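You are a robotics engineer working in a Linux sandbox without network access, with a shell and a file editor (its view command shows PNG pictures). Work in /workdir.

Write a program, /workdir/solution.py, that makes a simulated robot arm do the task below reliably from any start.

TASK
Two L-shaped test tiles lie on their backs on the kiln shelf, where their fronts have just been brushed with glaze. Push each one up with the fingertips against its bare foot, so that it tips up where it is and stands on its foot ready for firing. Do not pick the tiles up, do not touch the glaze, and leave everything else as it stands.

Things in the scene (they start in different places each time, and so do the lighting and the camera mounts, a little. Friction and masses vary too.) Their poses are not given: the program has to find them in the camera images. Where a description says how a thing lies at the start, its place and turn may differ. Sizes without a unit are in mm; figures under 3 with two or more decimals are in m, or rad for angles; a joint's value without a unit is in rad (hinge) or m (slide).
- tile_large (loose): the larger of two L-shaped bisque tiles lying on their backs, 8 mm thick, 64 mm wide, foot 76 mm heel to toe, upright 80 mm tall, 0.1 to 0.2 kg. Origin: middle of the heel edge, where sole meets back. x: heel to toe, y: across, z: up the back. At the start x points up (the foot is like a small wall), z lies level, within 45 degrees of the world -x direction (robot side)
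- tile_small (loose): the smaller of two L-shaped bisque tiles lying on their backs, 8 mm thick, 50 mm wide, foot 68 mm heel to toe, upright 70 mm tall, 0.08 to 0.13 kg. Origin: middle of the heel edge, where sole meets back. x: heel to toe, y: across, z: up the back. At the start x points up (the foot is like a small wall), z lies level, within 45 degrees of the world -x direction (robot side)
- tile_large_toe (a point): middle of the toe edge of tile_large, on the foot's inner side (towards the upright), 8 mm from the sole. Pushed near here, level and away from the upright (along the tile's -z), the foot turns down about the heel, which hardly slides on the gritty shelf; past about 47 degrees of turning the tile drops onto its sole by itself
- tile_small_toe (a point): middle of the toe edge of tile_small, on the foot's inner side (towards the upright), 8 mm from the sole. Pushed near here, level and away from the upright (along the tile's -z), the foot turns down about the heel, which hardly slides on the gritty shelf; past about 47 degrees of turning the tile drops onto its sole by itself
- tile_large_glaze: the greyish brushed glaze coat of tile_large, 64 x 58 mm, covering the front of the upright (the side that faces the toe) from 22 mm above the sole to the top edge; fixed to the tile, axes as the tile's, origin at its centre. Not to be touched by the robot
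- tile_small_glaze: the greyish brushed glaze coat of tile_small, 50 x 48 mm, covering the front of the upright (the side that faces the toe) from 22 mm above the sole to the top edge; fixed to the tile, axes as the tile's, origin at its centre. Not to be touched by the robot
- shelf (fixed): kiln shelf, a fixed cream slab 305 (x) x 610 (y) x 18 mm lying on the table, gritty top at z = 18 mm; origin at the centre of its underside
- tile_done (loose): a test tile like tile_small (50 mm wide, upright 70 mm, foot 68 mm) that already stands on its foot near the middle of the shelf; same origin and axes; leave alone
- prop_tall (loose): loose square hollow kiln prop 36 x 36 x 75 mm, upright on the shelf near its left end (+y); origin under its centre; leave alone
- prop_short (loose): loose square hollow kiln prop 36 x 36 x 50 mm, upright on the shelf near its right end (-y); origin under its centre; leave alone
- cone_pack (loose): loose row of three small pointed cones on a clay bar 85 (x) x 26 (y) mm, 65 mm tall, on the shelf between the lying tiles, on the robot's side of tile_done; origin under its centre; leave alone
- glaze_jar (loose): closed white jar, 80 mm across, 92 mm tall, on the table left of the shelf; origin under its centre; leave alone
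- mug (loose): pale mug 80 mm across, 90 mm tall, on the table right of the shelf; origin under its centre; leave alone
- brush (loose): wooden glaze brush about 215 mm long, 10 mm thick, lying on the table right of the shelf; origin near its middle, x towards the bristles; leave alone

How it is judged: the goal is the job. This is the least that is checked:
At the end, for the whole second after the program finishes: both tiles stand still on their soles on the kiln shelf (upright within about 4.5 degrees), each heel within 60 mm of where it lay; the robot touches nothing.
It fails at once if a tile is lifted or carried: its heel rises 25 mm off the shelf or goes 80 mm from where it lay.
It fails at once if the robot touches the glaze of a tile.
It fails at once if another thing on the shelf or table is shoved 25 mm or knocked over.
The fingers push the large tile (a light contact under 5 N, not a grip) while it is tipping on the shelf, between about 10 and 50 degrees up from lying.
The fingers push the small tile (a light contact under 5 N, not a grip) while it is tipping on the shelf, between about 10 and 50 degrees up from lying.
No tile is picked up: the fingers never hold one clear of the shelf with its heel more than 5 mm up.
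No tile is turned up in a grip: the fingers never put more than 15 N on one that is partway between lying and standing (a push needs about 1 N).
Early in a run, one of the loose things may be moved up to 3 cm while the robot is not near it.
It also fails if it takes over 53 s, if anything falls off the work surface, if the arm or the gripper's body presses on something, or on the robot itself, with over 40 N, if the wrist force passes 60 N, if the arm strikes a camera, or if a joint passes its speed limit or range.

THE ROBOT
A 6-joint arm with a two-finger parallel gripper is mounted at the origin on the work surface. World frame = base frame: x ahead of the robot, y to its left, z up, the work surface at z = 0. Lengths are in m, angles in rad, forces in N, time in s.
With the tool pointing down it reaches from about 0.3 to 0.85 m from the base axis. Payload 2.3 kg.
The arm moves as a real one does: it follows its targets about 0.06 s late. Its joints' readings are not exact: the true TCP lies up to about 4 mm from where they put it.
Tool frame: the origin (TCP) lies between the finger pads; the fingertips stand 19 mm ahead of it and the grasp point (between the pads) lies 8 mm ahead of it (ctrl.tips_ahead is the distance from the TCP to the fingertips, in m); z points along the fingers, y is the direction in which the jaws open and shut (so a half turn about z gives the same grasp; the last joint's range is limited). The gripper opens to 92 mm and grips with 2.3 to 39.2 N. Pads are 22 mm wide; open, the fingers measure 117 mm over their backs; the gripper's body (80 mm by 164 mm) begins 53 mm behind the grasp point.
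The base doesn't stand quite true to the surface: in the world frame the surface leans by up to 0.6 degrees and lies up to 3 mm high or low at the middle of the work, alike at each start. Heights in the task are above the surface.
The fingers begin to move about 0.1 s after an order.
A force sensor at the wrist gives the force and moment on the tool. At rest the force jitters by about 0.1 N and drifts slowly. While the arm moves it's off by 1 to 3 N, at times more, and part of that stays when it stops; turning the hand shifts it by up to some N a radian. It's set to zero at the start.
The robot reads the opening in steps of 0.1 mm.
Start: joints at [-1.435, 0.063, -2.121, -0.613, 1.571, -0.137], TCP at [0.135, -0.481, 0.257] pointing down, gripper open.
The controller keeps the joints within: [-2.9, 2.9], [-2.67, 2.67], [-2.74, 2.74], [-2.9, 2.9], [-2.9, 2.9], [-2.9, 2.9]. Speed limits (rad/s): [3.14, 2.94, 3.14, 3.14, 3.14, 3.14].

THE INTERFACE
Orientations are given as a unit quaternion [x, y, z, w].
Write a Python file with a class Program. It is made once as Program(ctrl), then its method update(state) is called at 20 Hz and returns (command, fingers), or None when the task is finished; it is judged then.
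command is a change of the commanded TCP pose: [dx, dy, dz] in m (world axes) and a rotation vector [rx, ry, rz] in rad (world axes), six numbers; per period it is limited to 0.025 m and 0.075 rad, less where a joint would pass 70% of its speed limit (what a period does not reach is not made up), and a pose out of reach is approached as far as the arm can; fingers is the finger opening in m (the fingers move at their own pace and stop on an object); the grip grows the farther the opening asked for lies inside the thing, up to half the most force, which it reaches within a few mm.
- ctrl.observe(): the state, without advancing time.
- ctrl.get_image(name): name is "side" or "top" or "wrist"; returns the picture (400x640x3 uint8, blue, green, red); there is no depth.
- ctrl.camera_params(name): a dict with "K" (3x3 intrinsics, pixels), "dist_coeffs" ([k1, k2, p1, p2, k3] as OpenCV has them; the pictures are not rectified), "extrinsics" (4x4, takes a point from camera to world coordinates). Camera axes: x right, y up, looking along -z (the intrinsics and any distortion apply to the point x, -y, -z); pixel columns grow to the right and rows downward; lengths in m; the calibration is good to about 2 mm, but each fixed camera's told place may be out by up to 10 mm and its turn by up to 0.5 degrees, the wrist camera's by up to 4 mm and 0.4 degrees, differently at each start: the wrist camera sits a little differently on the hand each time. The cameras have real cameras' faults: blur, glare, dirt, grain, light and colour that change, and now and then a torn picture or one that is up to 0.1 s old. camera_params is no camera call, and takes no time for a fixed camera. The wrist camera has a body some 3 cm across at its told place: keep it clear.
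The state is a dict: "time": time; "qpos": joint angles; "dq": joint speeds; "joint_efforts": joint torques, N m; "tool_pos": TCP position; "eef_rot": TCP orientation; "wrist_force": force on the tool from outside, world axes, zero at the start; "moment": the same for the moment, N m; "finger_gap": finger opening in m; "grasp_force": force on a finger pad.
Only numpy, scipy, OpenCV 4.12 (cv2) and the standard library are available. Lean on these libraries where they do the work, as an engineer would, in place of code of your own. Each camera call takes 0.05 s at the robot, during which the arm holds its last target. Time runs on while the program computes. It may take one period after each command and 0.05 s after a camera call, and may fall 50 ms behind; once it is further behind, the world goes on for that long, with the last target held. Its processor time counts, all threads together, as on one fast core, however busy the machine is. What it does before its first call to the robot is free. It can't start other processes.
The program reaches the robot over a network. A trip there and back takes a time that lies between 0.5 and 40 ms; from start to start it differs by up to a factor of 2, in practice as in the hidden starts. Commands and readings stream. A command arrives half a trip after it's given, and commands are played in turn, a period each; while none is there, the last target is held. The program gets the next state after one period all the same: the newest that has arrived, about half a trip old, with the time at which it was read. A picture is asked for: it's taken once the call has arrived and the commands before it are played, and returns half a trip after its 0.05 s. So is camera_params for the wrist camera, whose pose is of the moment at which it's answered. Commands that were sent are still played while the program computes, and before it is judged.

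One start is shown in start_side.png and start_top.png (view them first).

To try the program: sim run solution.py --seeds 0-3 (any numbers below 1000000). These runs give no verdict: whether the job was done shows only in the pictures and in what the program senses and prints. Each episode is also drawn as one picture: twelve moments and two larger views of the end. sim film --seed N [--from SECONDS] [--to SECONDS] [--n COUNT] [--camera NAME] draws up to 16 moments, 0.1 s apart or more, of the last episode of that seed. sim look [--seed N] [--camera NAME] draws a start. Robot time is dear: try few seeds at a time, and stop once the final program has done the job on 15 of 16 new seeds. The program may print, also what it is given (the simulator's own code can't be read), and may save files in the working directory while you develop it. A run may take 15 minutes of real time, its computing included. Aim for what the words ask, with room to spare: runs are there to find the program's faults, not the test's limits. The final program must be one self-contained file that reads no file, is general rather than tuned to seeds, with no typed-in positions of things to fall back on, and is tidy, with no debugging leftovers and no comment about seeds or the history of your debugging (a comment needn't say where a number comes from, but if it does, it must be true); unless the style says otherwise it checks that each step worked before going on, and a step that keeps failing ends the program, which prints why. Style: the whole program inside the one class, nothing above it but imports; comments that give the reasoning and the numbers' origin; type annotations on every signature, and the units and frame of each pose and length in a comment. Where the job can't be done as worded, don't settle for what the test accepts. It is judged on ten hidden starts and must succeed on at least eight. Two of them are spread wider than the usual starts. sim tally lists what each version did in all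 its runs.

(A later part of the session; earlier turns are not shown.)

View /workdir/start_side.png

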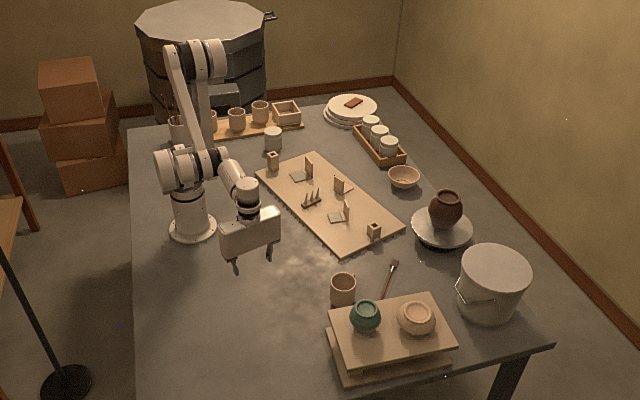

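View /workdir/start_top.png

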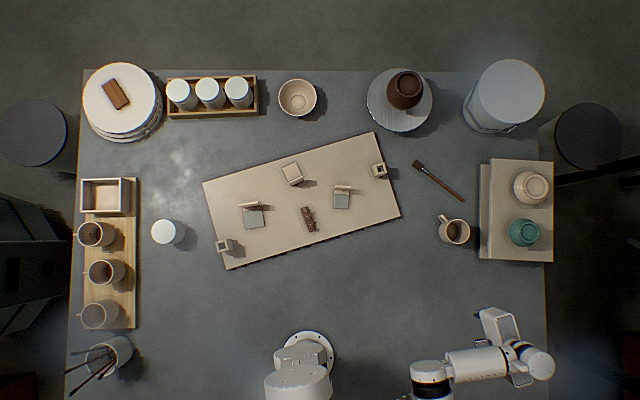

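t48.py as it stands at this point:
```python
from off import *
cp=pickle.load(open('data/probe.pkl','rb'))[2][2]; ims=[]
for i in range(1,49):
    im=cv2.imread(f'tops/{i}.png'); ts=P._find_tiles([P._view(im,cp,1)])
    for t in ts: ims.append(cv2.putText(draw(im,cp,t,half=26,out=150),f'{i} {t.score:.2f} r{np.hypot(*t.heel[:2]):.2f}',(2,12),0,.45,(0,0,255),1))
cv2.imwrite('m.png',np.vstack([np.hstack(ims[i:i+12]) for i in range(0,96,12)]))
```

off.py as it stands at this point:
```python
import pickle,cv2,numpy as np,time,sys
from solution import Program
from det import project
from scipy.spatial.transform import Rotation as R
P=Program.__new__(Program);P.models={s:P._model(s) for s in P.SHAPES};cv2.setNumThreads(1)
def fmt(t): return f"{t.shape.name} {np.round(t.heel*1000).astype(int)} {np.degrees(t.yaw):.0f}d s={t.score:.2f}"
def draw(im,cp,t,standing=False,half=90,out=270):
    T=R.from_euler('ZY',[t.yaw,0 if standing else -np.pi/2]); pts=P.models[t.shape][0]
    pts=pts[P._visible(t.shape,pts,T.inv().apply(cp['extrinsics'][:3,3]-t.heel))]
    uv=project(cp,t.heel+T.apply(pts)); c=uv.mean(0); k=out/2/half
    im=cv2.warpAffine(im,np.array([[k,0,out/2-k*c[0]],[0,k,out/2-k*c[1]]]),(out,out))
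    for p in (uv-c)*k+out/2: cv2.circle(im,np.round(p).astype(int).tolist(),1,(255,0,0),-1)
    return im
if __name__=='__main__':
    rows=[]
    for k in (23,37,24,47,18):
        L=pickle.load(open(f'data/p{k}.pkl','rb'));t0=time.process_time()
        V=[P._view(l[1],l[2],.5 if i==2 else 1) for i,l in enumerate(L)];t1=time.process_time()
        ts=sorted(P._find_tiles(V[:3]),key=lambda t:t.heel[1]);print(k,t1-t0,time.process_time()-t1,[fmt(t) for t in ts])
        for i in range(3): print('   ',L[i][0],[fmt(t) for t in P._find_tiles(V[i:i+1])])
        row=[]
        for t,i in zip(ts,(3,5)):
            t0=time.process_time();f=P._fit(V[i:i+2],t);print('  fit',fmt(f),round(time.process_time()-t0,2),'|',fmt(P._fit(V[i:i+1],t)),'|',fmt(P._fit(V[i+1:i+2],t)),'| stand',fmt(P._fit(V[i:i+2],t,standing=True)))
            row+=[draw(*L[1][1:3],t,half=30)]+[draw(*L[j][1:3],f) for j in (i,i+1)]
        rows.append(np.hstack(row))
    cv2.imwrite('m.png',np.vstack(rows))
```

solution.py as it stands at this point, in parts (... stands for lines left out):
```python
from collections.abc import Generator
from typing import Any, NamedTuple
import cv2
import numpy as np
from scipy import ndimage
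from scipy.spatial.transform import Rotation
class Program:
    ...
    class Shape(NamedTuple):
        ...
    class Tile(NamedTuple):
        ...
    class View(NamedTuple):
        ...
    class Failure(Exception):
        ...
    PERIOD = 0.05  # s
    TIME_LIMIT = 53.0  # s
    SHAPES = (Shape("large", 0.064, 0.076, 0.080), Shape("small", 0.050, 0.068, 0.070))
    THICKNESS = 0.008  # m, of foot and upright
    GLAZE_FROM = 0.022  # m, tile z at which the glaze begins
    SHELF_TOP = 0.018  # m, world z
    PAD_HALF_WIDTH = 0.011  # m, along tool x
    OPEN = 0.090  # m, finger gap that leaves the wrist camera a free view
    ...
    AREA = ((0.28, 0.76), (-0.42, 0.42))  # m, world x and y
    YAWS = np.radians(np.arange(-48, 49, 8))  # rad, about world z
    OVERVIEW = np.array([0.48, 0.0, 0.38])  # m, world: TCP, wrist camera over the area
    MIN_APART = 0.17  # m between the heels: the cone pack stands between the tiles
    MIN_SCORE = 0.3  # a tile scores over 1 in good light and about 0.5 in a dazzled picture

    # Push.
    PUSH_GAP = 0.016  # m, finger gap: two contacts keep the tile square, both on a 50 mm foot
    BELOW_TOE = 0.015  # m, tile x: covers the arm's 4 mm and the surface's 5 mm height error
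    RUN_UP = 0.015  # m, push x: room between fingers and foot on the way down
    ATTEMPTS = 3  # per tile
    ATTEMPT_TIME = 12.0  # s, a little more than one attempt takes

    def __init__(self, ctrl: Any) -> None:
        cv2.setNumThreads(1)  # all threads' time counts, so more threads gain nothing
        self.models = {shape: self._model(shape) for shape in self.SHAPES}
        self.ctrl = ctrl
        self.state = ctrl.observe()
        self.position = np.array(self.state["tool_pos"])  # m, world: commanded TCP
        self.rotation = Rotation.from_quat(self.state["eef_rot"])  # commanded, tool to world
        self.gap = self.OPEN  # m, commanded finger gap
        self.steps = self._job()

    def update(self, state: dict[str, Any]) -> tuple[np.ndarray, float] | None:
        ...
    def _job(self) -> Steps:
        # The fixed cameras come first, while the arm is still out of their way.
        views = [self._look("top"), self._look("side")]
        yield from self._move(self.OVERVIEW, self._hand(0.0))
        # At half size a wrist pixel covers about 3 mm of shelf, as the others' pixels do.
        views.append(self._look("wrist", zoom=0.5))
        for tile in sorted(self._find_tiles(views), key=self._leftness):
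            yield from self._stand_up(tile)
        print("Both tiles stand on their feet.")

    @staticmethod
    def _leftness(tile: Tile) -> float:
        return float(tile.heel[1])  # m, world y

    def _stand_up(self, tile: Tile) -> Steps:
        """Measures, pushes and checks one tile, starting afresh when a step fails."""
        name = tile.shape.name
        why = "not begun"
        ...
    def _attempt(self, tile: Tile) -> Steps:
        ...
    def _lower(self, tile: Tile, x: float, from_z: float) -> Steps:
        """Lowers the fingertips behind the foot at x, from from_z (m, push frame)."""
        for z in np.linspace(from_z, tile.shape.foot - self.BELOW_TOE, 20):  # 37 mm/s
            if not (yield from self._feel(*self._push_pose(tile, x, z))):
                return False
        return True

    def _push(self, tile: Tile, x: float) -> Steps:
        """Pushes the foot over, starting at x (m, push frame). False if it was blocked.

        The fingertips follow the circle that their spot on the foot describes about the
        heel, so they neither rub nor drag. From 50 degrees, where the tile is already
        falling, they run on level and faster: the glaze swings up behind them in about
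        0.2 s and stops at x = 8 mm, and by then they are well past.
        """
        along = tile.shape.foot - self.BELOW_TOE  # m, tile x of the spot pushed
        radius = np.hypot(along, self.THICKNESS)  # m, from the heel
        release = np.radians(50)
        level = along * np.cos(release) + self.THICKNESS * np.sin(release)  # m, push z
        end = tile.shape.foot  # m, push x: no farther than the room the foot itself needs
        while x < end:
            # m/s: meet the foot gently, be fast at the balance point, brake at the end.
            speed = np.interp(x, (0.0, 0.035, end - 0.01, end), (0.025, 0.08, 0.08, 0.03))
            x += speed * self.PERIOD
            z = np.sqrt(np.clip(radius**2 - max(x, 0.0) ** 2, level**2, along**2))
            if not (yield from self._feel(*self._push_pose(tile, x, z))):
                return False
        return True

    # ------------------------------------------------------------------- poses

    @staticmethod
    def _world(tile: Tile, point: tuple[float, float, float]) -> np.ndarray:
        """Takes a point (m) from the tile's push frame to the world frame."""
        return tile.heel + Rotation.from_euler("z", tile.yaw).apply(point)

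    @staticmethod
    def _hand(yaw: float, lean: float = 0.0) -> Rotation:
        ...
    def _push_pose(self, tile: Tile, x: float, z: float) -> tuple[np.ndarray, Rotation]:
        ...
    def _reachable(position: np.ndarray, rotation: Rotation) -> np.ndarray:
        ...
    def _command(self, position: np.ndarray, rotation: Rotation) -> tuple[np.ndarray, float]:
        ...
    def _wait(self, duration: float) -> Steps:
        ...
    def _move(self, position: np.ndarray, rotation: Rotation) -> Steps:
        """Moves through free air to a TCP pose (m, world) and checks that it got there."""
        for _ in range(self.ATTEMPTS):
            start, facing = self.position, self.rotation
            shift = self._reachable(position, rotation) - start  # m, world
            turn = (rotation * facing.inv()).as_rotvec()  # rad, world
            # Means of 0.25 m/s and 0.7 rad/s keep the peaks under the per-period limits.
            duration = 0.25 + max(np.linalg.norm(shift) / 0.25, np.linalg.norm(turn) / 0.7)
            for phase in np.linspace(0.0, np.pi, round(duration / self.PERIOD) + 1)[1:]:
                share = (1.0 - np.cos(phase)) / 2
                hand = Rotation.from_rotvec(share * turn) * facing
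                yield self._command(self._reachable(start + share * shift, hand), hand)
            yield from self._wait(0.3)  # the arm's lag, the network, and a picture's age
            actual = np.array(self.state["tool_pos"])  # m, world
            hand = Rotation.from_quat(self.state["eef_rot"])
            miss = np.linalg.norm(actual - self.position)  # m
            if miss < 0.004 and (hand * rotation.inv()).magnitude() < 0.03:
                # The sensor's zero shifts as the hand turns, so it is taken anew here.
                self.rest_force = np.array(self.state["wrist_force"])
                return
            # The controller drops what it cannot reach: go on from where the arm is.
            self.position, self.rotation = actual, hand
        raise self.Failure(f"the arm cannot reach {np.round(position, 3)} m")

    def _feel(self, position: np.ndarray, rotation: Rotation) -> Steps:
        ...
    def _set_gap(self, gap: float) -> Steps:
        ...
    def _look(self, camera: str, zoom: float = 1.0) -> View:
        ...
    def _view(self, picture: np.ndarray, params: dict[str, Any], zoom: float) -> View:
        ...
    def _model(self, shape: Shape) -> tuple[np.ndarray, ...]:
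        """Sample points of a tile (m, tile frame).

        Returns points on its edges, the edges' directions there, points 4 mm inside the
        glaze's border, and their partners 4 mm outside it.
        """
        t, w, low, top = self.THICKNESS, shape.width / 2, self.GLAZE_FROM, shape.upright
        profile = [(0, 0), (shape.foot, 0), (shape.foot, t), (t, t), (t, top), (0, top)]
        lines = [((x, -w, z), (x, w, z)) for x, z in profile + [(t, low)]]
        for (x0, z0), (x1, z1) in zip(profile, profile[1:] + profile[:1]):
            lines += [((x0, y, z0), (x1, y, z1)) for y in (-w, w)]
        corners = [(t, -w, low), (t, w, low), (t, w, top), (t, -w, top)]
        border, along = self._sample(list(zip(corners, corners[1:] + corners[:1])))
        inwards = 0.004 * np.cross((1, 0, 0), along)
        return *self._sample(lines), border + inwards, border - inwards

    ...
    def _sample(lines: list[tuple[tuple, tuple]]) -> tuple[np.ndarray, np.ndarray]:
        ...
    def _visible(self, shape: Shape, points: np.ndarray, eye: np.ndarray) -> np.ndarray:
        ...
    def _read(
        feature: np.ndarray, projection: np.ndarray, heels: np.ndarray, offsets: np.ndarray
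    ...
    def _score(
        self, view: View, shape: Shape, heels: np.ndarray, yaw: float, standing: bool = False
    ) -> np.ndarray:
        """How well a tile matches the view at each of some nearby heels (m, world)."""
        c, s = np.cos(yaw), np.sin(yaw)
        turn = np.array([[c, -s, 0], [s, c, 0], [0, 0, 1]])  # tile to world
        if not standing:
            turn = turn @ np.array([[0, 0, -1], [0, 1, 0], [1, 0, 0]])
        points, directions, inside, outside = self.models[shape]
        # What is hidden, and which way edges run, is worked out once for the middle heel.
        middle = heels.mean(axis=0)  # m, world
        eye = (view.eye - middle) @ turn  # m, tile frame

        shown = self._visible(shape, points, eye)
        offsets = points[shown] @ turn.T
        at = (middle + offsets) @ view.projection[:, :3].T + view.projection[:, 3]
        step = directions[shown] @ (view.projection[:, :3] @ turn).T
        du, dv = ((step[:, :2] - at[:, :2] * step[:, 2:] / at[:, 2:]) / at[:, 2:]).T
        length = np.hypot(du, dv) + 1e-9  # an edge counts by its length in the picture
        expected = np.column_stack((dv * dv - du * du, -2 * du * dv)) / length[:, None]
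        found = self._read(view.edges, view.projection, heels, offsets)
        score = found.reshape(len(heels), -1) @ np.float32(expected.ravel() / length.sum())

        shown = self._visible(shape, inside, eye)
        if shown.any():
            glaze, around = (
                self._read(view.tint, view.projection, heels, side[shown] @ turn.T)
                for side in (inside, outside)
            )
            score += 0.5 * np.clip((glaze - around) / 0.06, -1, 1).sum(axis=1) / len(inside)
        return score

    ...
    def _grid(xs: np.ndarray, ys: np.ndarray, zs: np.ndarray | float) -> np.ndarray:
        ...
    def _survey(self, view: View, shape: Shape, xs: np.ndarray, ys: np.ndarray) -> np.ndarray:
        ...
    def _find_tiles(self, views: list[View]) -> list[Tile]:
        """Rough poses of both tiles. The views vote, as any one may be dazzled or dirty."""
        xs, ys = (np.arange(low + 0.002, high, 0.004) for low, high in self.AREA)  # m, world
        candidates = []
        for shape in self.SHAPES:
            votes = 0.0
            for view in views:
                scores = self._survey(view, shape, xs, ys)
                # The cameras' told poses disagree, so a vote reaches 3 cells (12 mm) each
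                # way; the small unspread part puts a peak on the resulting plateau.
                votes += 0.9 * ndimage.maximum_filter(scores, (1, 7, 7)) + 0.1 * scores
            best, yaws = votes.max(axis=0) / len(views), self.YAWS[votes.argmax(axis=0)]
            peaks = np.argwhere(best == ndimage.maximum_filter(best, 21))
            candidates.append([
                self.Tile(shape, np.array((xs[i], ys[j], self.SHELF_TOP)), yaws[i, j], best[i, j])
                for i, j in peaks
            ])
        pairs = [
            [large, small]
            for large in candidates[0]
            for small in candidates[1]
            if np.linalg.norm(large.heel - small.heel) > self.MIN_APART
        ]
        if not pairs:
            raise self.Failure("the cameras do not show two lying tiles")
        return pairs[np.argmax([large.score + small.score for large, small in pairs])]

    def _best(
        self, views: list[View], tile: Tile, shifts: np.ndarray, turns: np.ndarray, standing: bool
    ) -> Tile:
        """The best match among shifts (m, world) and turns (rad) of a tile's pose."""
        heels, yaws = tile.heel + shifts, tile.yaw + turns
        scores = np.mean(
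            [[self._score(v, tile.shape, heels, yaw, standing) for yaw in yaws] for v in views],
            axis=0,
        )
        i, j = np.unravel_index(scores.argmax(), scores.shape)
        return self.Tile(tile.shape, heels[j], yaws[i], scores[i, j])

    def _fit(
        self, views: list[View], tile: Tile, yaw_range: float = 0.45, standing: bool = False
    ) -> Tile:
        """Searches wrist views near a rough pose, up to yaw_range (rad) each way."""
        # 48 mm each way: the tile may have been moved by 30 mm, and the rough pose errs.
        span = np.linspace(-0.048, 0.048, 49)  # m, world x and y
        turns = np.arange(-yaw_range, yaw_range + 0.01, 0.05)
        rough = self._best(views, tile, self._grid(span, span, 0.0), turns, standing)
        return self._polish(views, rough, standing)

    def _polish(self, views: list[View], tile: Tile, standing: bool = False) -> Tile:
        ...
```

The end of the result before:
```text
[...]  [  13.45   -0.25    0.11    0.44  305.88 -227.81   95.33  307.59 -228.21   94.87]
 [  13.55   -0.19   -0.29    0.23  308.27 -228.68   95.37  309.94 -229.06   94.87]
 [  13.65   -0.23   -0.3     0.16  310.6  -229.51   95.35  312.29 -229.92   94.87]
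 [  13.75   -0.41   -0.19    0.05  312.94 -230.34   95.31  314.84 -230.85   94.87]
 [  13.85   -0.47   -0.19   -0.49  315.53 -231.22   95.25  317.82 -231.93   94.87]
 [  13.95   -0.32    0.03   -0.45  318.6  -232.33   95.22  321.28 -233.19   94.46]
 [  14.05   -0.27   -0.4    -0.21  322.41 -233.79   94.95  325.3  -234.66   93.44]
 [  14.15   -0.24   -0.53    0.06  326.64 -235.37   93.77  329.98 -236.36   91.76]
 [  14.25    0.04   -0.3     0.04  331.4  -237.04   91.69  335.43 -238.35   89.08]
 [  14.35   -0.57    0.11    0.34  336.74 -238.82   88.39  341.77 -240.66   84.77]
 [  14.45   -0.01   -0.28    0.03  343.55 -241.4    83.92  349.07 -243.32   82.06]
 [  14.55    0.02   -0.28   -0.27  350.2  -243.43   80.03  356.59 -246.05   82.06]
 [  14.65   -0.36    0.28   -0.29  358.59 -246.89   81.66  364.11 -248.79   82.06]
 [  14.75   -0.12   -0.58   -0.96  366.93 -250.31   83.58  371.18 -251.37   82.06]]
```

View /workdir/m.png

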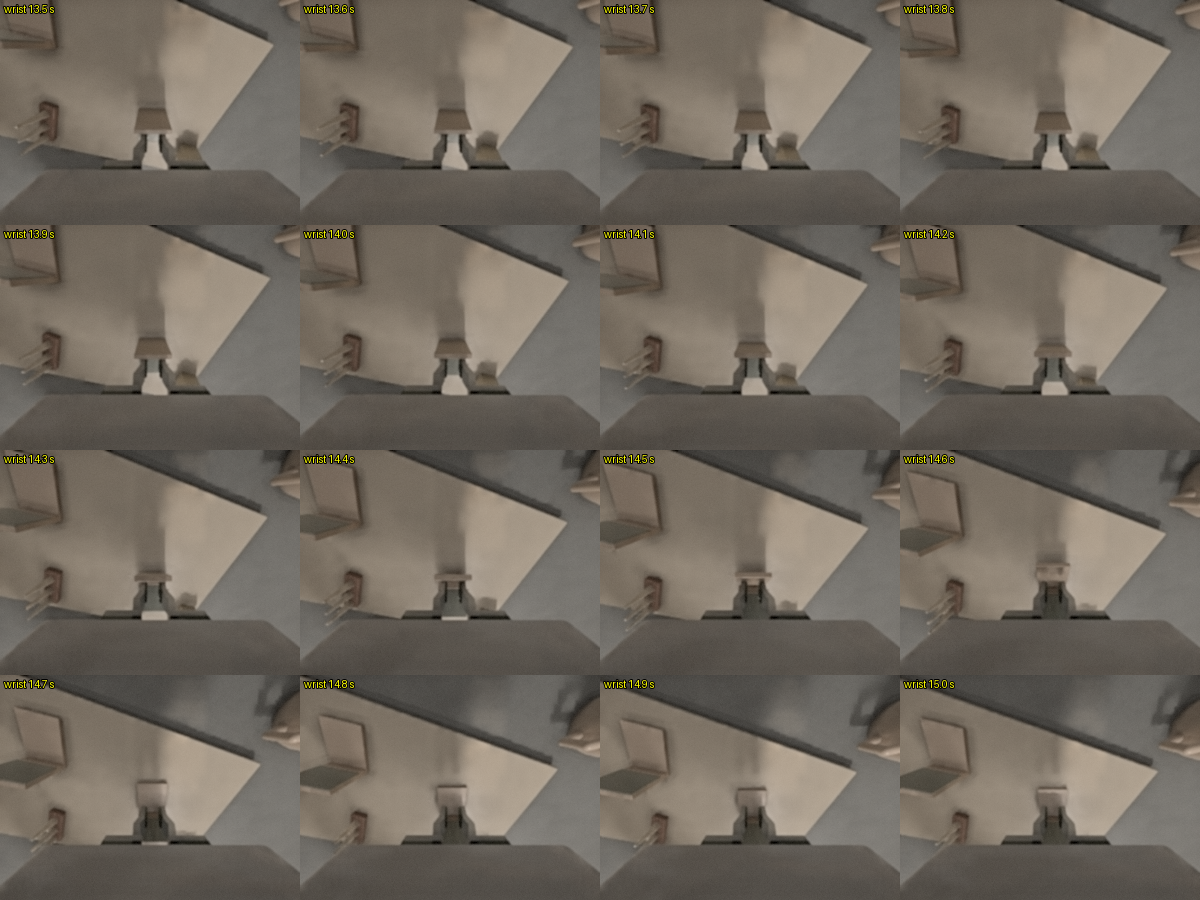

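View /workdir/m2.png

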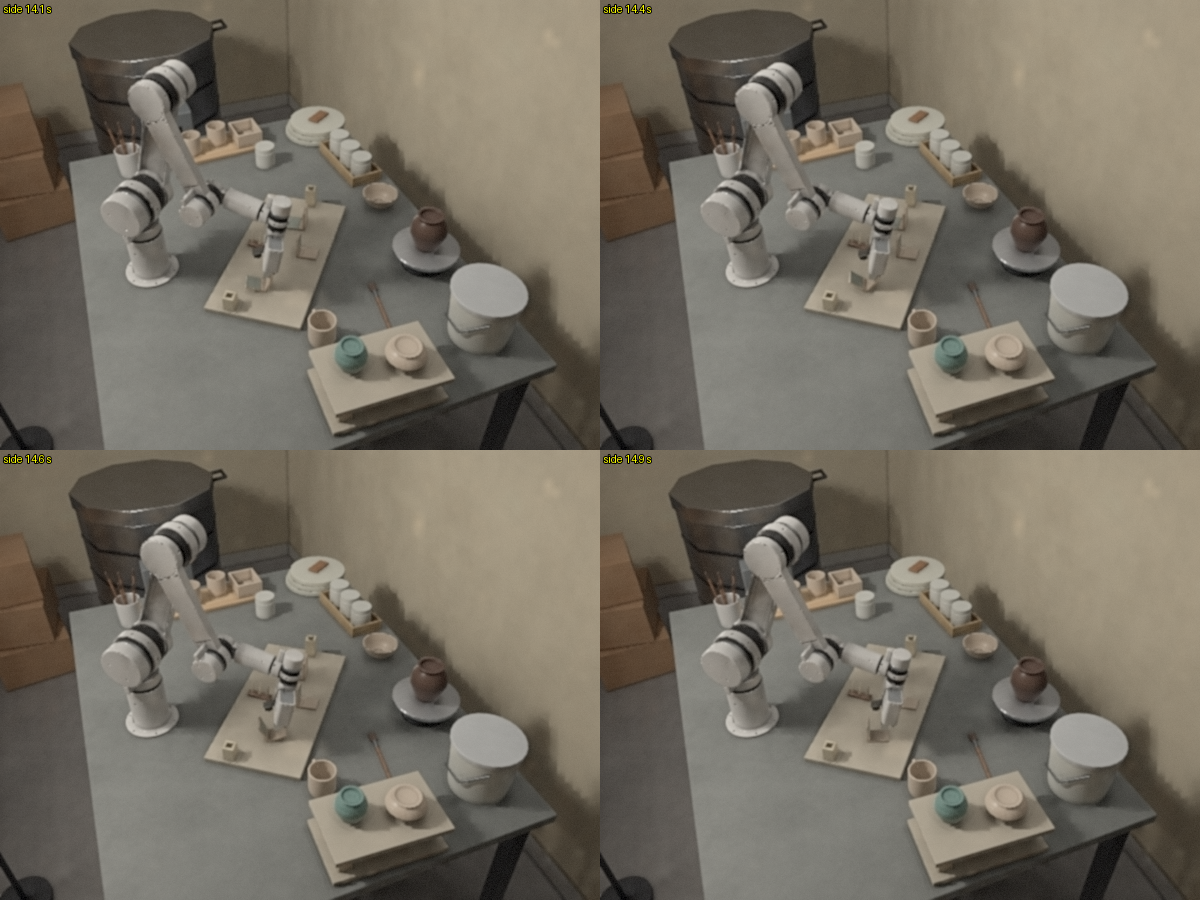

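```bash
cd /workdir; export OMP_NUM_THREADS=1 OPENBLAS_NUM_THREADS=1; python3 - <<'E'
s=open('solution.py').read()
def rep(a,b):
    global s
    assert s.count(a)==1,a
    s=s.replace(a,b)
a=s.index("        for tile in sorted(self._find_tiles"); b=s.index("    def _push(self")
s=s[:a]+'''        tiles = self._find_tiles(views)
        for tile in tiles:
            yield from self._stand_up(tile)
        print("Both tiles stand on their feet.")

    def _stand_up(self, tile: Tile) -> Steps:
        """Measures, pushes and checks one tile, starting afresh when a step fails."""
        name = tile.shape.name
        why = "not begun"
        for _ in range(self.ATTEMPTS):
            if self.state["time"] > self.TIME_LIMIT - self.ATTEMPT_TIME:
                raise self.Failure(f"no time left for the {name} tile ({why})")
            tile, why = yield from self._attempt(tile)
            if why is None:
                print(f"The {name} tile stands ({self.state['time']:.1f} s).")
                return
            print(f"Attempt on the {name} tile failed: {why}.")
        raise self.Failure(f"giving up on the {name} tile: {why}")

    def _attempt(self, tile: Tile) -> Steps:
        """One try. Returns the latest pose of the tile and what went wrong, or None."""
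        # Two views from either side give the height and tell edges from their shadows.
        # TCP places in m, push frame: the camera, 82 mm ahead of the TCP, stays short of
        # the heel, so that the foot does not hide the glaze.
        views = []
        for place in ((-0.095, -0.04, 0.17), (-0.095, 0.04, 0.15)):
            yield from self._move(self._world(tile, place), self._hand(tile.yaw))
            views.append(self._look("wrist"))
        # A push whose outcome was unclear may have worked; another would topple the tile.
        if tile.shape in self.pushed and self._stands(views, tile, [tile]):
            return tile, None
        seen = self._fit(views, tile, yaw_range=0.45)
        if seen.score < self.MIN_SCORE:
            return tile, "it is not seen lying there"
        tile = seen

        # Hover with the fingertips 25 mm above the toe; make sure the tile was not moved.
        start_x = -self.THICKNESS - self.RUN_UP  # m, push x
        hover_z = tile.shape.foot + 0.025  # m, push z
        yield from self._move(*self._push_pose(tile, start_x, hover_z))
        views = [self._look("wrist")]
        latest = self._fit(views, tile)
        if latest.score > self._polish(views, tile).score + self.MIN_SCORE:
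            return latest, "it moved after it was measured"

        yield from self._set_gap(self.PUSH_GAP)
        # The force sensor's zero shifts as the hand turns, so it is taken anew here.
        self.rest_force = np.array(self.state["wrist_force"])
        free = yield from self._lower(tile, start_x, hover_z)
        if free:
            self.pushed.add(tile.shape)
            free = yield from self._push(tile, start_x)

        # Leave straight up to world z = 0.17 m, well over the 98 mm of a standing tile.
        yield from self._move(np.append(self.position[:2], 0.17), self.rotation)
        self.gap = self.OPEN
        # From here (m, push frame) the wrist camera faces the glaze of a standing tile.
        yield from self._move(self._world(tile, (0.03, 0.0, 0.16)), self._hand(tile.yaw))
        if self._stands([self._look("side"), self._look("wrist")], tile, [tile]):
            return tile, None
        return tile, "it is not seen standing" if free else "the fingers met resistance"

    def _lower(self, tile: Tile, x: float, from_z: float) -> Steps:
        """Lowers the fingertips at x from from_z (m, push frame). False if it was blocked."""
        for z in np.linspace(from_z, tile.shape.foot - self.BELOW_TOE, 25):  # 33 mm/s
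            if not (yield from self._feel(*self._push_pose(tile, x, z))):
                return False
        return True

'''+s[b:]
rep("""        tiles = self._find_tiles(views)
        for tile in tiles:""","        for tile in self._find_tiles(views):")
rep("""                # The sensor's zero shifts as the hand turns, so it is taken anew here.
                self.rest_force = np.array(self.state["wrist_force"])
""","")
rep("""        self.steps = self._job()""","""        self.rest_force = np.zeros(3)  # N, world: the wrist's reading with nothing touched
        self.pushed: set[Program.Shape] = set()
        self.steps = self._job()""")
rep("ATTEMPT_TIME = 12.0","ATTEMPT_TIME = 13.0")
rep('''        if not pairs:
            raise self.Failure("the cameras do not show two lying tiles")
        return pairs[np.argmax([large.score + small.score for large, small in pairs])]
''','''        # Only the best few pairs are worth the time that the closer test takes.
        for rank in np.argsort([-large.score - small.score for large, small in pairs])[:8]:
            if not any(self._stands(views, t, self._lookalikes(t)) for t in pairs[rank]):
                return pairs[rank]
        raise self.Failure("the cameras do not show two lying tiles")

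    def _lookalikes(self, tile: Tile) -> list[Tile]:
        """Poses in which the finished tile, seen from above, resembles this lying one.

        Its foot then covers the place of the lying upright, with its heel at either end.
        """
        done = tile._replace(shape=self.SHAPES[1])
        far_end = self._world(tile, (-tile.shape.upright, 0.0, 0.0))  # m, world
        return [done._replace(heel=far_end), done._replace(yaw=tile.yaw + np.pi)]

    def _stands(self, views: list[View], lying: Tile, standing: list[Tile]) -> bool:
        """Whether a tile near one of the standing poses fits better than near the lying one.

        Each view is fitted on its own, because the cameras' told poses disagree.
        """
        down = np.mean([self._fit([view], lying).score for view in views])
        up = max(
            np.mean([self._fit([view], pose, standing=True).score for view in views])
            for pose in standing
        )
        return bool(up > max(down, self.MIN_SCORE))
''')
rep("yaw_range: float = 0.45, standing","yaw_range: float = 0.3, standing")
open('solution.py','w').write(s)
w=open('wrap.txt').read()
w=w.replace(""";print(f" {s.state['time']:.1f} n={len(v)} st={int(standing)}",fmt(r));return r""","""
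        if not s.quiet: print(f" {s.state['time']:.1f} n={len(v)}",fmt(r))
        return r
    quiet=False
    def _stands(s,v,l,st):
        s.quiet=True;n=len(s.fits);r=super()._stands(v,l,st);s.quiet=False
        print(' stands',r,np.round([float(f[-1]) for f in s.fits[n:]],2).reshape(-1,len(v)).tolist(),'heel shift mm %.0f'%(1000*np.linalg.norm(s.fits[-1][4]-l.heel)) if r else '');return r""")
open('wrap.txt','w').write(w)
E
cat > t2.py <<'E'
from off import *
cp=pickle.load(open('data/probe.pkl','rb'))[2][2]
for i in (3,37,23,39,11): print(i,[fmt(t) for t in P._find_tiles([P._view(cv2.imread(f'tops/{i}.png'),cp,1)])])
E
python3 t2.py; cat solution.py wrap.txt > dbg.py; for k in 37 24 3 35; do sim run dbg.py --seeds $k; done
```

```text
3 ['large [ 474 -210   18] -40d s=1.17', 'small [610 -78  18] -24d s=1.05']
37 ['large [578 -70  18] 0d s=1.12', 'small [570 126  18] 24d s=0.89']
23 ['large [ 526 -174   18] -40d s=0.77', 'small [614 142  18] -24d s=0.77']
39 ['large [426 106  18] -8d s=1.13', 'small [ 498 -202   18] 16d s=0.75']
11 ['large [390 286  18] -24d s=0.69', 'small [482 -22  18] 8d s=1.10']
seed 37: ran (33.13 s, 2.92 s of it while the program computed)
  peaks (forces smoothed over 0.04 s; joint_speed as a share of its limit): {'wrist_N': 1.12, 'joint_speed': 0.35}
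  printed:
     stands False [[1.29, 1.21, 0.43], [0.67, 0.36, 0.2], [0.63, 0.61, 0.62]] 
     stands False [[0.96, 1.12, 0.52], [0.54, 0.81, 0.33], [0.73, 0.5, 0.46]] 
    tag 594_-65 ['large [594 -66  18] 0d s=0.89', 'small [422 210  18] 48d s=0.78']
     8.8 n=2 large [595 -64  14] 3d s=0.66
     10.1 n=1 large [587 -65  14] 2d s=0.75
     10.1 n=1 large [595 -62  14] 3d s=0.44
    Attempt on the large tile failed: it moved after it was measured.
     12.6 n=2 large [587 -65  14] 2d s=0.64
     13.9 n=1 large [586 -64  14] 3d s=0.80
     13.9 n=1 large [586 -64  14] 3d s=0.80
     push 16.3-18.5 ok=True maxF=1.21 q3min=-2.11
     stands True [[0.38, 0.58], [0.79, 0.7]] heel shift mm 2
    The large tile stands (20.1 s).
     23.7 n=2 small [422 213  12] 46d s=0.67
     25.0 n=1 small [422 212  12] 45d s=1.11
     25.0 n=1 small [422 212  12] 45d s=1.11
     push 27.4-29.5 ok=True maxF=1.15 q3min=-2.49
     stands True [[0.54, 0.68], [0.76, 1.25]] heel shift mm 1
    The small tile stands (31.1 s).
    Both tiles stand on their feet.
seed 37 drawn, picture: /workdir/pics/film_8_37.png
1 run
seed 24: ran (32.17 s, 2.52 s of it while the program computed)
  peaks (forces smoothed over 0.04 s; joint_speed as a share of its limit): {'wrist_N': 1.1, 'joint_speed': 0.35}
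  printed:
     stands False [[1.2, 1.1, 0.22], [0.49, 0.41, 0.39], [0.76, 0.61, 0.47]] 
     stands False [[1.05, 0.96, 0.39], [0.88, 0.54, 0.69], [0.79, 0.5, 0.29]] 
    tag 534_-21 ['large [534 -22  18] 0d s=0.71', 'small [398 230  18] 24d s=0.68']
     8.2 n=2 large [550 -17  17] -2d s=0.54
     9.5 n=1 large [541 -17  17] -2d s=0.86
     9.5 n=1 large [549 -17  17] -2d s=0.47
    Attempt on the large tile failed: it moved after it was measured.
     11.9 n=2 large [540 -17  15] -2d s=0.64
     13.2 n=1 large [540 -18  15] -3d s=0.88
     13.2 n=1 large [540 -18  15] -3d s=0.88
     push 15.5-17.7 ok=True maxF=1.15 q3min=-2.28
     stands True [[0.42, 0.6], [0.82, 0.49]] heel shift mm 19
    The large tile stands (19.3 s).
     22.9 n=2 small [397 237  13] 19d s=0.58
     24.2 n=1 small [397 237  13] 20d s=0.73
     24.2 n=1 small [397 237  13] 20d s=0.73
     push 26.5-28.6 ok=True maxF=1.11 q3min=-2.53
     stands True [[0.53, 0.68], [0.74, 0.54]] heel shift mm 3
    The small tile stands (30.2 s).
    Both tiles stand on their feet.
seed 24 drawn, picture: /workdir/pics/film_9_24.png
1 run
seed 3: ran (29.32 s, 2.94 s of it while the program computed)
  peaks (forces smoothed over 0.04 s; joint_speed as a share of its limit): {'wrist_N': 1.11, 'joint_speed': 0.29}
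  printed:
     stands False [[1.17, 1.21, 1.21], [0.76, 0.37, 0.72], [0.73, 0.7, 0.62]] 
     stands False [[1.16, 1.0, 1.2], [0.84, 0.48, 0.51], [0.86, 0.67, 0.69]] 
    tag 466_-209 ['large [ 466 -210   18] -40d s=1.09', 'small [510 110  18] -16d s=1.00']
     9.0 n=2 large [ 464 -203   19] -39d s=1.47
     10.3 n=1 large [ 463 -204   19] -40d s=1.28
     10.3 n=1 large [ 463 -204   19] -40d s=1.28
     push 12.7-14.9 ok=True maxF=1.25 q3min=-2.38
     stands True [[0.46, 0.69], [0.7, 1.24]] heel shift mm 1
    The large tile stands (16.5 s).
     20.2 n=2 small [505 118  18] -15d s=1.50
     21.4 n=1 small [505 118  18] -15d s=1.36
     21.4 n=1 small [505 118  18] -15d s=1.36
     push 23.7-25.8 ok=True maxF=0.94 q3min=-2.33
     stands True [[0.44, 0.73], [0.79, 1.55]] heel shift mm 1
    The small tile stands (27.4 s).
    Both tiles stand on their feet.
seed 3 drawn, picture: /workdir/pics/film_10_3.png
1 run
seed 35: ran (29.4 s, 2.87 s of it while the program computed)
  peaks (forces smoothed over 0.04 s; joint_speed as a share of its limit): {'wrist_N': 1.09, 'joint_speed': 0.51}
  printed:
     stands False [[1.14, 1.06, 0.69], [0.81, 0.53, 0.46], [0.78, 0.48, 0.56]] 
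     stands False [[1.22, 1.12, 0.48], [0.87, 0.49, 0.43], [0.68, 0.7, 0.46]] 
    tag 386_138 ['large [386 138  18] 40d s=0.83', 'small [490 -94  18] -8d s=0.84']
     8.8 n=2 large [383 144  12] 39d s=1.36
     10.1 n=1 large [382 142  12] 38d s=0.71
     10.1 n=1 large [382 142  12] 38d s=0.71
     push 12.5-14.7 ok=True maxF=1.42 q3min=-2.56
     stands True [[0.42, 0.57], [0.65, 0.99]] heel shift mm 1
    The large tile stands (16.4 s).
     20.0 n=2 small [487 -92  14] -13d s=1.17
     21.3 n=1 small [487 -92  14] -12d s=1.18
     21.3 n=1 small [487 -92  14] -12d s=1.18
     push 23.7-25.8 ok=True maxF=1.19 q3min=-2.42
     stands True [[0.38, 0.62], [0.79, 0.75]] heel shift mm 3
    The small tile stands (27.4 s).
    Both tiles stand on their feet.
seed 35 drawn, picture: /workdir/pics/film_11_35.png
1 run
```

```bash
cd /workdir; export OMP_NUM_THREADS=1 OPENBLAS_NUM_THREADS=1; cat > t3.py <<'E'
import glob,pickle,numpy as np,cv2,sys
from scipy import ndimage
from off import fmt
src=open('solution.py').read()
sets=[(f,pickle.load(open(f,'rb'))[0][:3]) for f in sorted(glob.glob('data/r*.pkl'))]
for k in (23,47):
    L=pickle.load(open(f'data/p{k}.pkl','rb')); sets.append((k,[(L[i][1],L[i][2],z) for i,z in((1,1),(0,1),(2,.5))]))
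for wgt in ('0.5','1.0'):
    ns={};exec(src.replace('score += 0.5 *',f'score += {wgt} *'),ns);C=ns['Program'];P=C.__new__(C);P.models={s:P._model(s) for s in P.SHAPES}
    print('weight',wgt)
    for f,L in sets:
        V=[P._view(*l) for l in L];xs,ys=(np.arange(a+.002,b,.004) for a,b in P.AREA);sh=P.SHAPES[1]
        S=[P._survey(v,sh,xs,ys) for v in V];vo=sum(.9*ndimage.maximum_filter(s,(1,7,7))+.1*s for s in S)/3;b=vo.max(0)
        pk=sorted(np.argwhere(b==ndimage.maximum_filter(b,21)),key=lambda p:-b[tuple(p)])[:3];o=[]
        for i,j in pk:
            t=P.Tile(sh,np.array([xs[i],ys[j],.018]),P.YAWS[vo[:,i,j].argmax()],b[i,j])
            o.append(fmt(t)[6:]+' L%.2f S%.2f'%(np.mean([P._fit([v],t).score for v in V]),max(np.mean([P._fit([v],q,standing=True).score for v in V]) for q in P._lookalikes(t))))
        print(f,' | '.join(o))
E
python3 t3.py
```

View /workdir/pics/film_9_24.png

```text
weight 0.5
data/r386_138.pkl [490 -94  18] -8d s=0.84 L0.94 S0.61 | [382 130  18] 40d s=0.64 L0.70 S0.60 | [498 370  18] 16d s=0.39 L0.47 S0.47
data/r466_-209.pkl [510 110  18] -16d s=1.00 L1.12 S0.74 | [ 458 -214   18] -40d s=0.81 L0.88 S0.68 | [ 454 -150   18] 48d s=0.67 L0.74 S0.77
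data/r534_-21.pkl [398 230  18] 24d s=0.68 L0.80 S0.70 | [530 -22  18] 0d s=0.59 L0.75 S0.61 | [522 118  18] 16d s=0.48 L0.56 S0.69
data/r550_18.pkl [546  22  18] -32d s=0.79 L0.86 S0.67 | [ 318 -210   18] -16d s=0.75 L0.92 S0.71 | [ 386 -238   18] -8d s=0.53 L0.63 S0.77
data/r594_-65.pkl [422 210  18] 48d s=0.78 L0.87 S0.57 | [586 -62  18] 8d s=0.62 L0.73 S0.62 | [574 130  18] 32d s=0.43 L0.53 S0.77
23 [586 134  18] -24d s=0.77 L0.86 S0.62 | [ 506 -178   18] -32d s=0.69 L0.79 S0.58 | [634 -62  18] -16d s=0.50 L0.56 S0.64
47 [486  62  18] 16d s=0.95 L1.06 S0.71 | [ 430 -246   18] 24d s=0.78 L0.84 S0.61 | [562 -90  18] -8d s=0.71 L0.80 S0.78
weight 1.0
data/r386_138.pkl [490 -94  18] -8d s=1.14 L1.27 S0.69 | [382 130  18] 40d s=0.83 L0.89 S0.65 | [382  70  18] -48d s=0.64 L0.80 S0.82
data/r466_-209.pkl [510 110  18] -16d s=1.37 L1.57 S0.77 | [ 458 -214   18] -40d s=1.13 L1.21 S0.74 | [ 454 -150   18] 48d s=1.00 L1.09 S0.97
data/r534_-21.pkl [398 226  18] 16d s=0.96 L1.14 S0.81 | [534 -26  18] 0d s=0.81 L0.96 S0.64 | [522 118  18] 16d s=0.57 L0.68 S0.73
data/r550_18.pkl [546  22  18] -32d s=1.07 L1.14 S0.72 | [ 318 -210   18] -16d s=1.05 L1.27 S0.85 | [626 170  18] -40d s=0.57 L0.64 S0.47
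data/r594_-65.pkl [422 214  18] 48d s=1.08 L1.19 S0.65 | [430 146  18] -48d s=0.81 L0.97 S0.62 | [586 -70  18] 0d s=0.81 L0.97 S0.66
23 [586 134  18] -24d s=1.02 L1.14 S0.68 | [ 510 -186   18] -32d s=0.93 L1.07 S0.67 | [634 -62  18] -16d s=0.61 L0.69 S0.65
47 [486  62  18] 16d s=1.37 L1.51 S0.79 | [ 430 -246   18] 24d s=1.08 L1.16 S0.73 | [566 -90  18] -8d s=0.91 L1.01 S0.78
```

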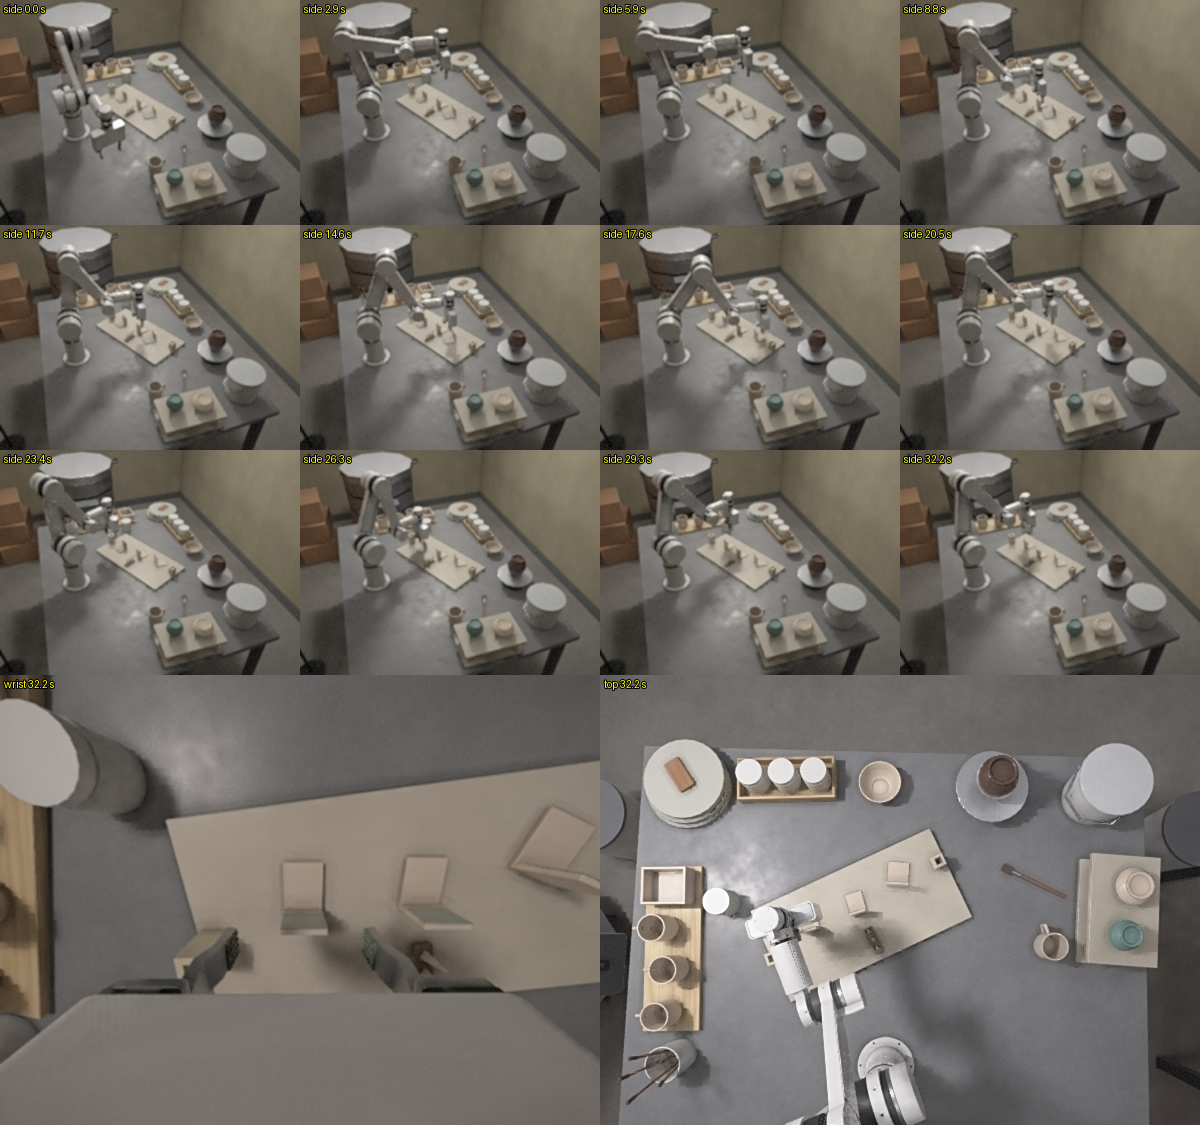

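```bash
cd /workdir; export OMP_NUM_THREADS=1 OPENBLAS_NUM_THREADS=1; python3 - <<'E'
s=open('solution.py').read()
a=s.index("        # Only the best few pairs"); b=s.index("    @staticmethod\n    def _NONE") if False else s.index("    def _best(")
s=s[:a]+'''        if not pairs:
            raise self.Failure("the cameras do not show two lying tiles")
        return pairs[np.argmax([large.score + small.score for large, small in pairs])]

    def _stands(self, views: list[View], tile: Tile) -> bool:
        """Whether a standing tile fits better than a lying one near this pose.

        Each view is fitted on its own, because the cameras' told poses disagree.
        """
        down, up = (
            np.mean([self._fit([view], tile, standing=standing).score for view in views])
            for standing in (False, True)
        )
        return bool(up > max(down, self.MIN_SCORE))

'''+s[b:]
s=s.replace('self._stands(views, tile, [tile])','self._stands([self._look("side"), *views], tile)').replace(', tile, [tile])',', tile)')
open('solution.py','w').write(s)
w=open('wrap.txt').read().replace('v,l,st)','v,l)');open('wrap.txt','w').write(w)
E
cat > t3.py <<'E'
import glob,pickle,numpy as np,cv2,sys
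from scipy import ndimage
from off import fmt
from multiprocessing import Pool
src=open('solution.py').read()
sets=[(f,*pickle.load(open(f,'rb'))[::2]) for f in sorted(glob.glob('data/r*.pkl'))]
for k in (23,47):
    L=pickle.load(open(f'data/p{k}.pkl','rb')); sets.append((k,[(L[i][1],L[i][2],z) for i,z in((1,1),(0,1),(2,.5))],[]))
def go(a):
    wgt,out,sc=a;o=[str(a)]
    ns={};exec(src.replace('score += 0.5 *',f'score += {wgt} *').replace('border - inwards',f'border - {out}*inwards').replace('around) / 0.06',f'around) / {sc}'),ns);C=ns['Program'];P=C.__new__(C);P.models={s:P._model(s) for s in P.SHAPES}
    for f,L,fits in sets:
        V=[P._view(*l) for l in L];xs,ys=(np.arange(a+.002,b,.004) for a,b in P.AREA);sh=P.SHAPES[1]
        lg,sm=P._find_tiles(V[:3])
        S=[P._survey(v,sh,xs,ys) for v in V[:3]];b=(sum(.9*ndimage.maximum_filter(s,(1,7,7))+.1*s for s in S)/3).max(0)
        G=P._grid(xs,ys,.018);d=np.linalg.norm(G-sm.heel,axis=1);m=np.linalg.norm(G-lg.heel,axis=1)>.17
        line=f'{f} small {sm.score:.2f} near {b.ravel()[m&(d>.045)&(d<.1)].max():.2f} far {b.ravel()[m&(d>.1)].max():.2f}'
        for n,(i,k,st,shape,heel,yaw,s) in enumerate(fits):
            t=P.Tile(P.Shape(*shape),heel,yaw,s)
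            if k==2 and i+3<len(V) and L[i+2][1]['K'][0,0]>500:
                line+=' | up-down after %.2f'%np.mean([P._fit([v],t,standing=True).score-P._fit([v],t).score for v in V[i+2:i+4]])
            if k==2: line+=' x2 %d x3 %d xh %d'%tuple(1000*P._fit(v,t).heel[0] for v in (V[i-1:i+1],V[i-1:i+2],V[i+1:i+2]))
        o.append(line)
    return '\n'.join(o)
with Pool(4) as p: print('\n'.join(p.map(go,[(.5,1,.06),(.5,2,.06),(.7,1,.1),(.7,2,.1)])))
E
python3 t3.py
```

```text
(0.5, 1, 0.06)
data/r386_138.pkl small 0.84 near 0.33 far 0.39 | up-down after 0.32 x2 383 x3 383 xh 382 | up-down after 0.27 x2 487 x3 487 xh 487
data/r466_-209.pkl small 1.00 near 0.50 far 0.63 | up-down after 0.39 x2 464 x3 464 xh 463 | up-down after 0.58 x2 505 x3 505 xh 505
data/r534_-21.pkl small 0.68 near 0.46 far 0.38 x2 540 x3 540 xh 541 | up-down after 0.15 x2 540 x3 540 xh 540 | up-down after 0.04 x2 397 x3 397 xh 397
data/r550_18.pkl small 0.75 near 0.53 far 0.45 x2 318 x3 318 xh 315 x2 545 x3 545 xh 545
data/r594_-65.pkl small 0.78 near 0.54 far 0.43 x2 595 x3 587 xh 587 | up-down after 0.27 x2 587 x3 587 xh 586 | up-down after 0.40 x2 422 x3 422 xh 422
23 small 0.77 near 0.41 far 0.50
47 small 0.95 near 0.55 far 0.71
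(0.5, 2, 0.06)
data/r386_138.pkl small 0.86 near 0.38 far 0.41 | up-down after 0.32 x2 383 x3 383 xh 382 | up-down after 0.28 x2 487 x3 487 xh 487
data/r466_-209.pkl small 1.01 near 0.54 far 0.55 | up-down after 0.43 x2 464 x3 464 xh 463 | up-down after 0.58 x2 505 x3 505 xh 505
data/r534_-21.pkl small 0.70 near 0.49 far 0.40 x2 540 x3 540 xh 541 | up-down after 0.14 x2 540 x3 540 xh 540 | up-down after -0.00 x2 398 x3 397 xh 397
data/r550_18.pkl small 0.77 near 0.57 far 0.47 x2 318 x3 318 xh 315 x2 545 x3 545 xh 545
data/r594_-65.pkl small 0.82 near 0.58 far 0.38 x2 595 x3 587 xh 587 | up-down after 0.28 x2 587 x3 587 xh 586 | up-down after 0.39 x2 422 x3 422 xh 422
23 small 0.75 near 0.43 far 0.48
47 small 0.96 near 0.60 far 0.69
(0.7, 1, 0.1)
data/r386_138.pkl small 0.82 near 0.32 far 0.40 | up-down after 0.31 x2 383 x3 383 xh 382 | up-down after 0.25 x2 487 x3 487 xh 487
data/r466_-209.pkl small 1.04 near 0.51 far 0.64 | up-down after 0.37 x2 464 x3 464 xh 463 | up-down after 0.57 x2 505 x3 505 xh 505
data/r534_-21.pkl small 0.67 near 0.46 far 0.41 x2 550 x3 540 xh 541 | up-down after 0.15 x2 540 x3 540 xh 540 | up-down after 0.04 x2 397 x3 397 xh 397
data/r550_18.pkl small 0.75 near 0.53 far 0.43 x2 318 x3 318 xh 315 x2 545 x3 545 xh 545
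data/r594_-65.pkl small 0.79 near 0.54 far 0.44 x2 595 x3 587 xh 587 | up-down after 0.27 x2 587 x3 587 xh 586 | up-down after 0.41 x2 422 x3 422 xh 422
23 small 0.77 near 0.41 far 0.51
47 small 0.99 near 0.55 far 0.71
(0.7, 2, 0.1)
data/r386_138.pkl small 0.88 near 0.38 far 0.42 | up-down after 0.32 x2 383 x3 383 xh 382 | up-down after 0.25 x2 487 x3 487 xh 487
data/r466_-209.pkl small 1.08 near 0.58 far 0.56 | up-down after 0.43 x2 464 x3 464 xh 463 | up-down after 0.62 x2 505 x3 505 xh 505
data/r534_-21.pkl small 0.71 near 0.51 far 0.43 x2 540 x3 540 xh 541 | up-down after 0.14 x2 540 x3 540 xh 540 | up-down after 0.00 x2 398 x3 397 xh 397
data/r550_18.pkl small 0.82 near 0.57 far 0.48 x2 318 x3 318 xh 315 x2 545 x3 545 xh 545
data/r594_-65.pkl small 0.84 near 0.61 far 0.39 x2 595 x3 587 xh 587 | up-down after 0.28 x2 587 x3 587 xh 586 | up-down after 0.42 x2 422 x3 422 xh 422
23 small 0.77 near 0.43 far 0.50
47 small 1.02 near 0.63 far 0.72
```

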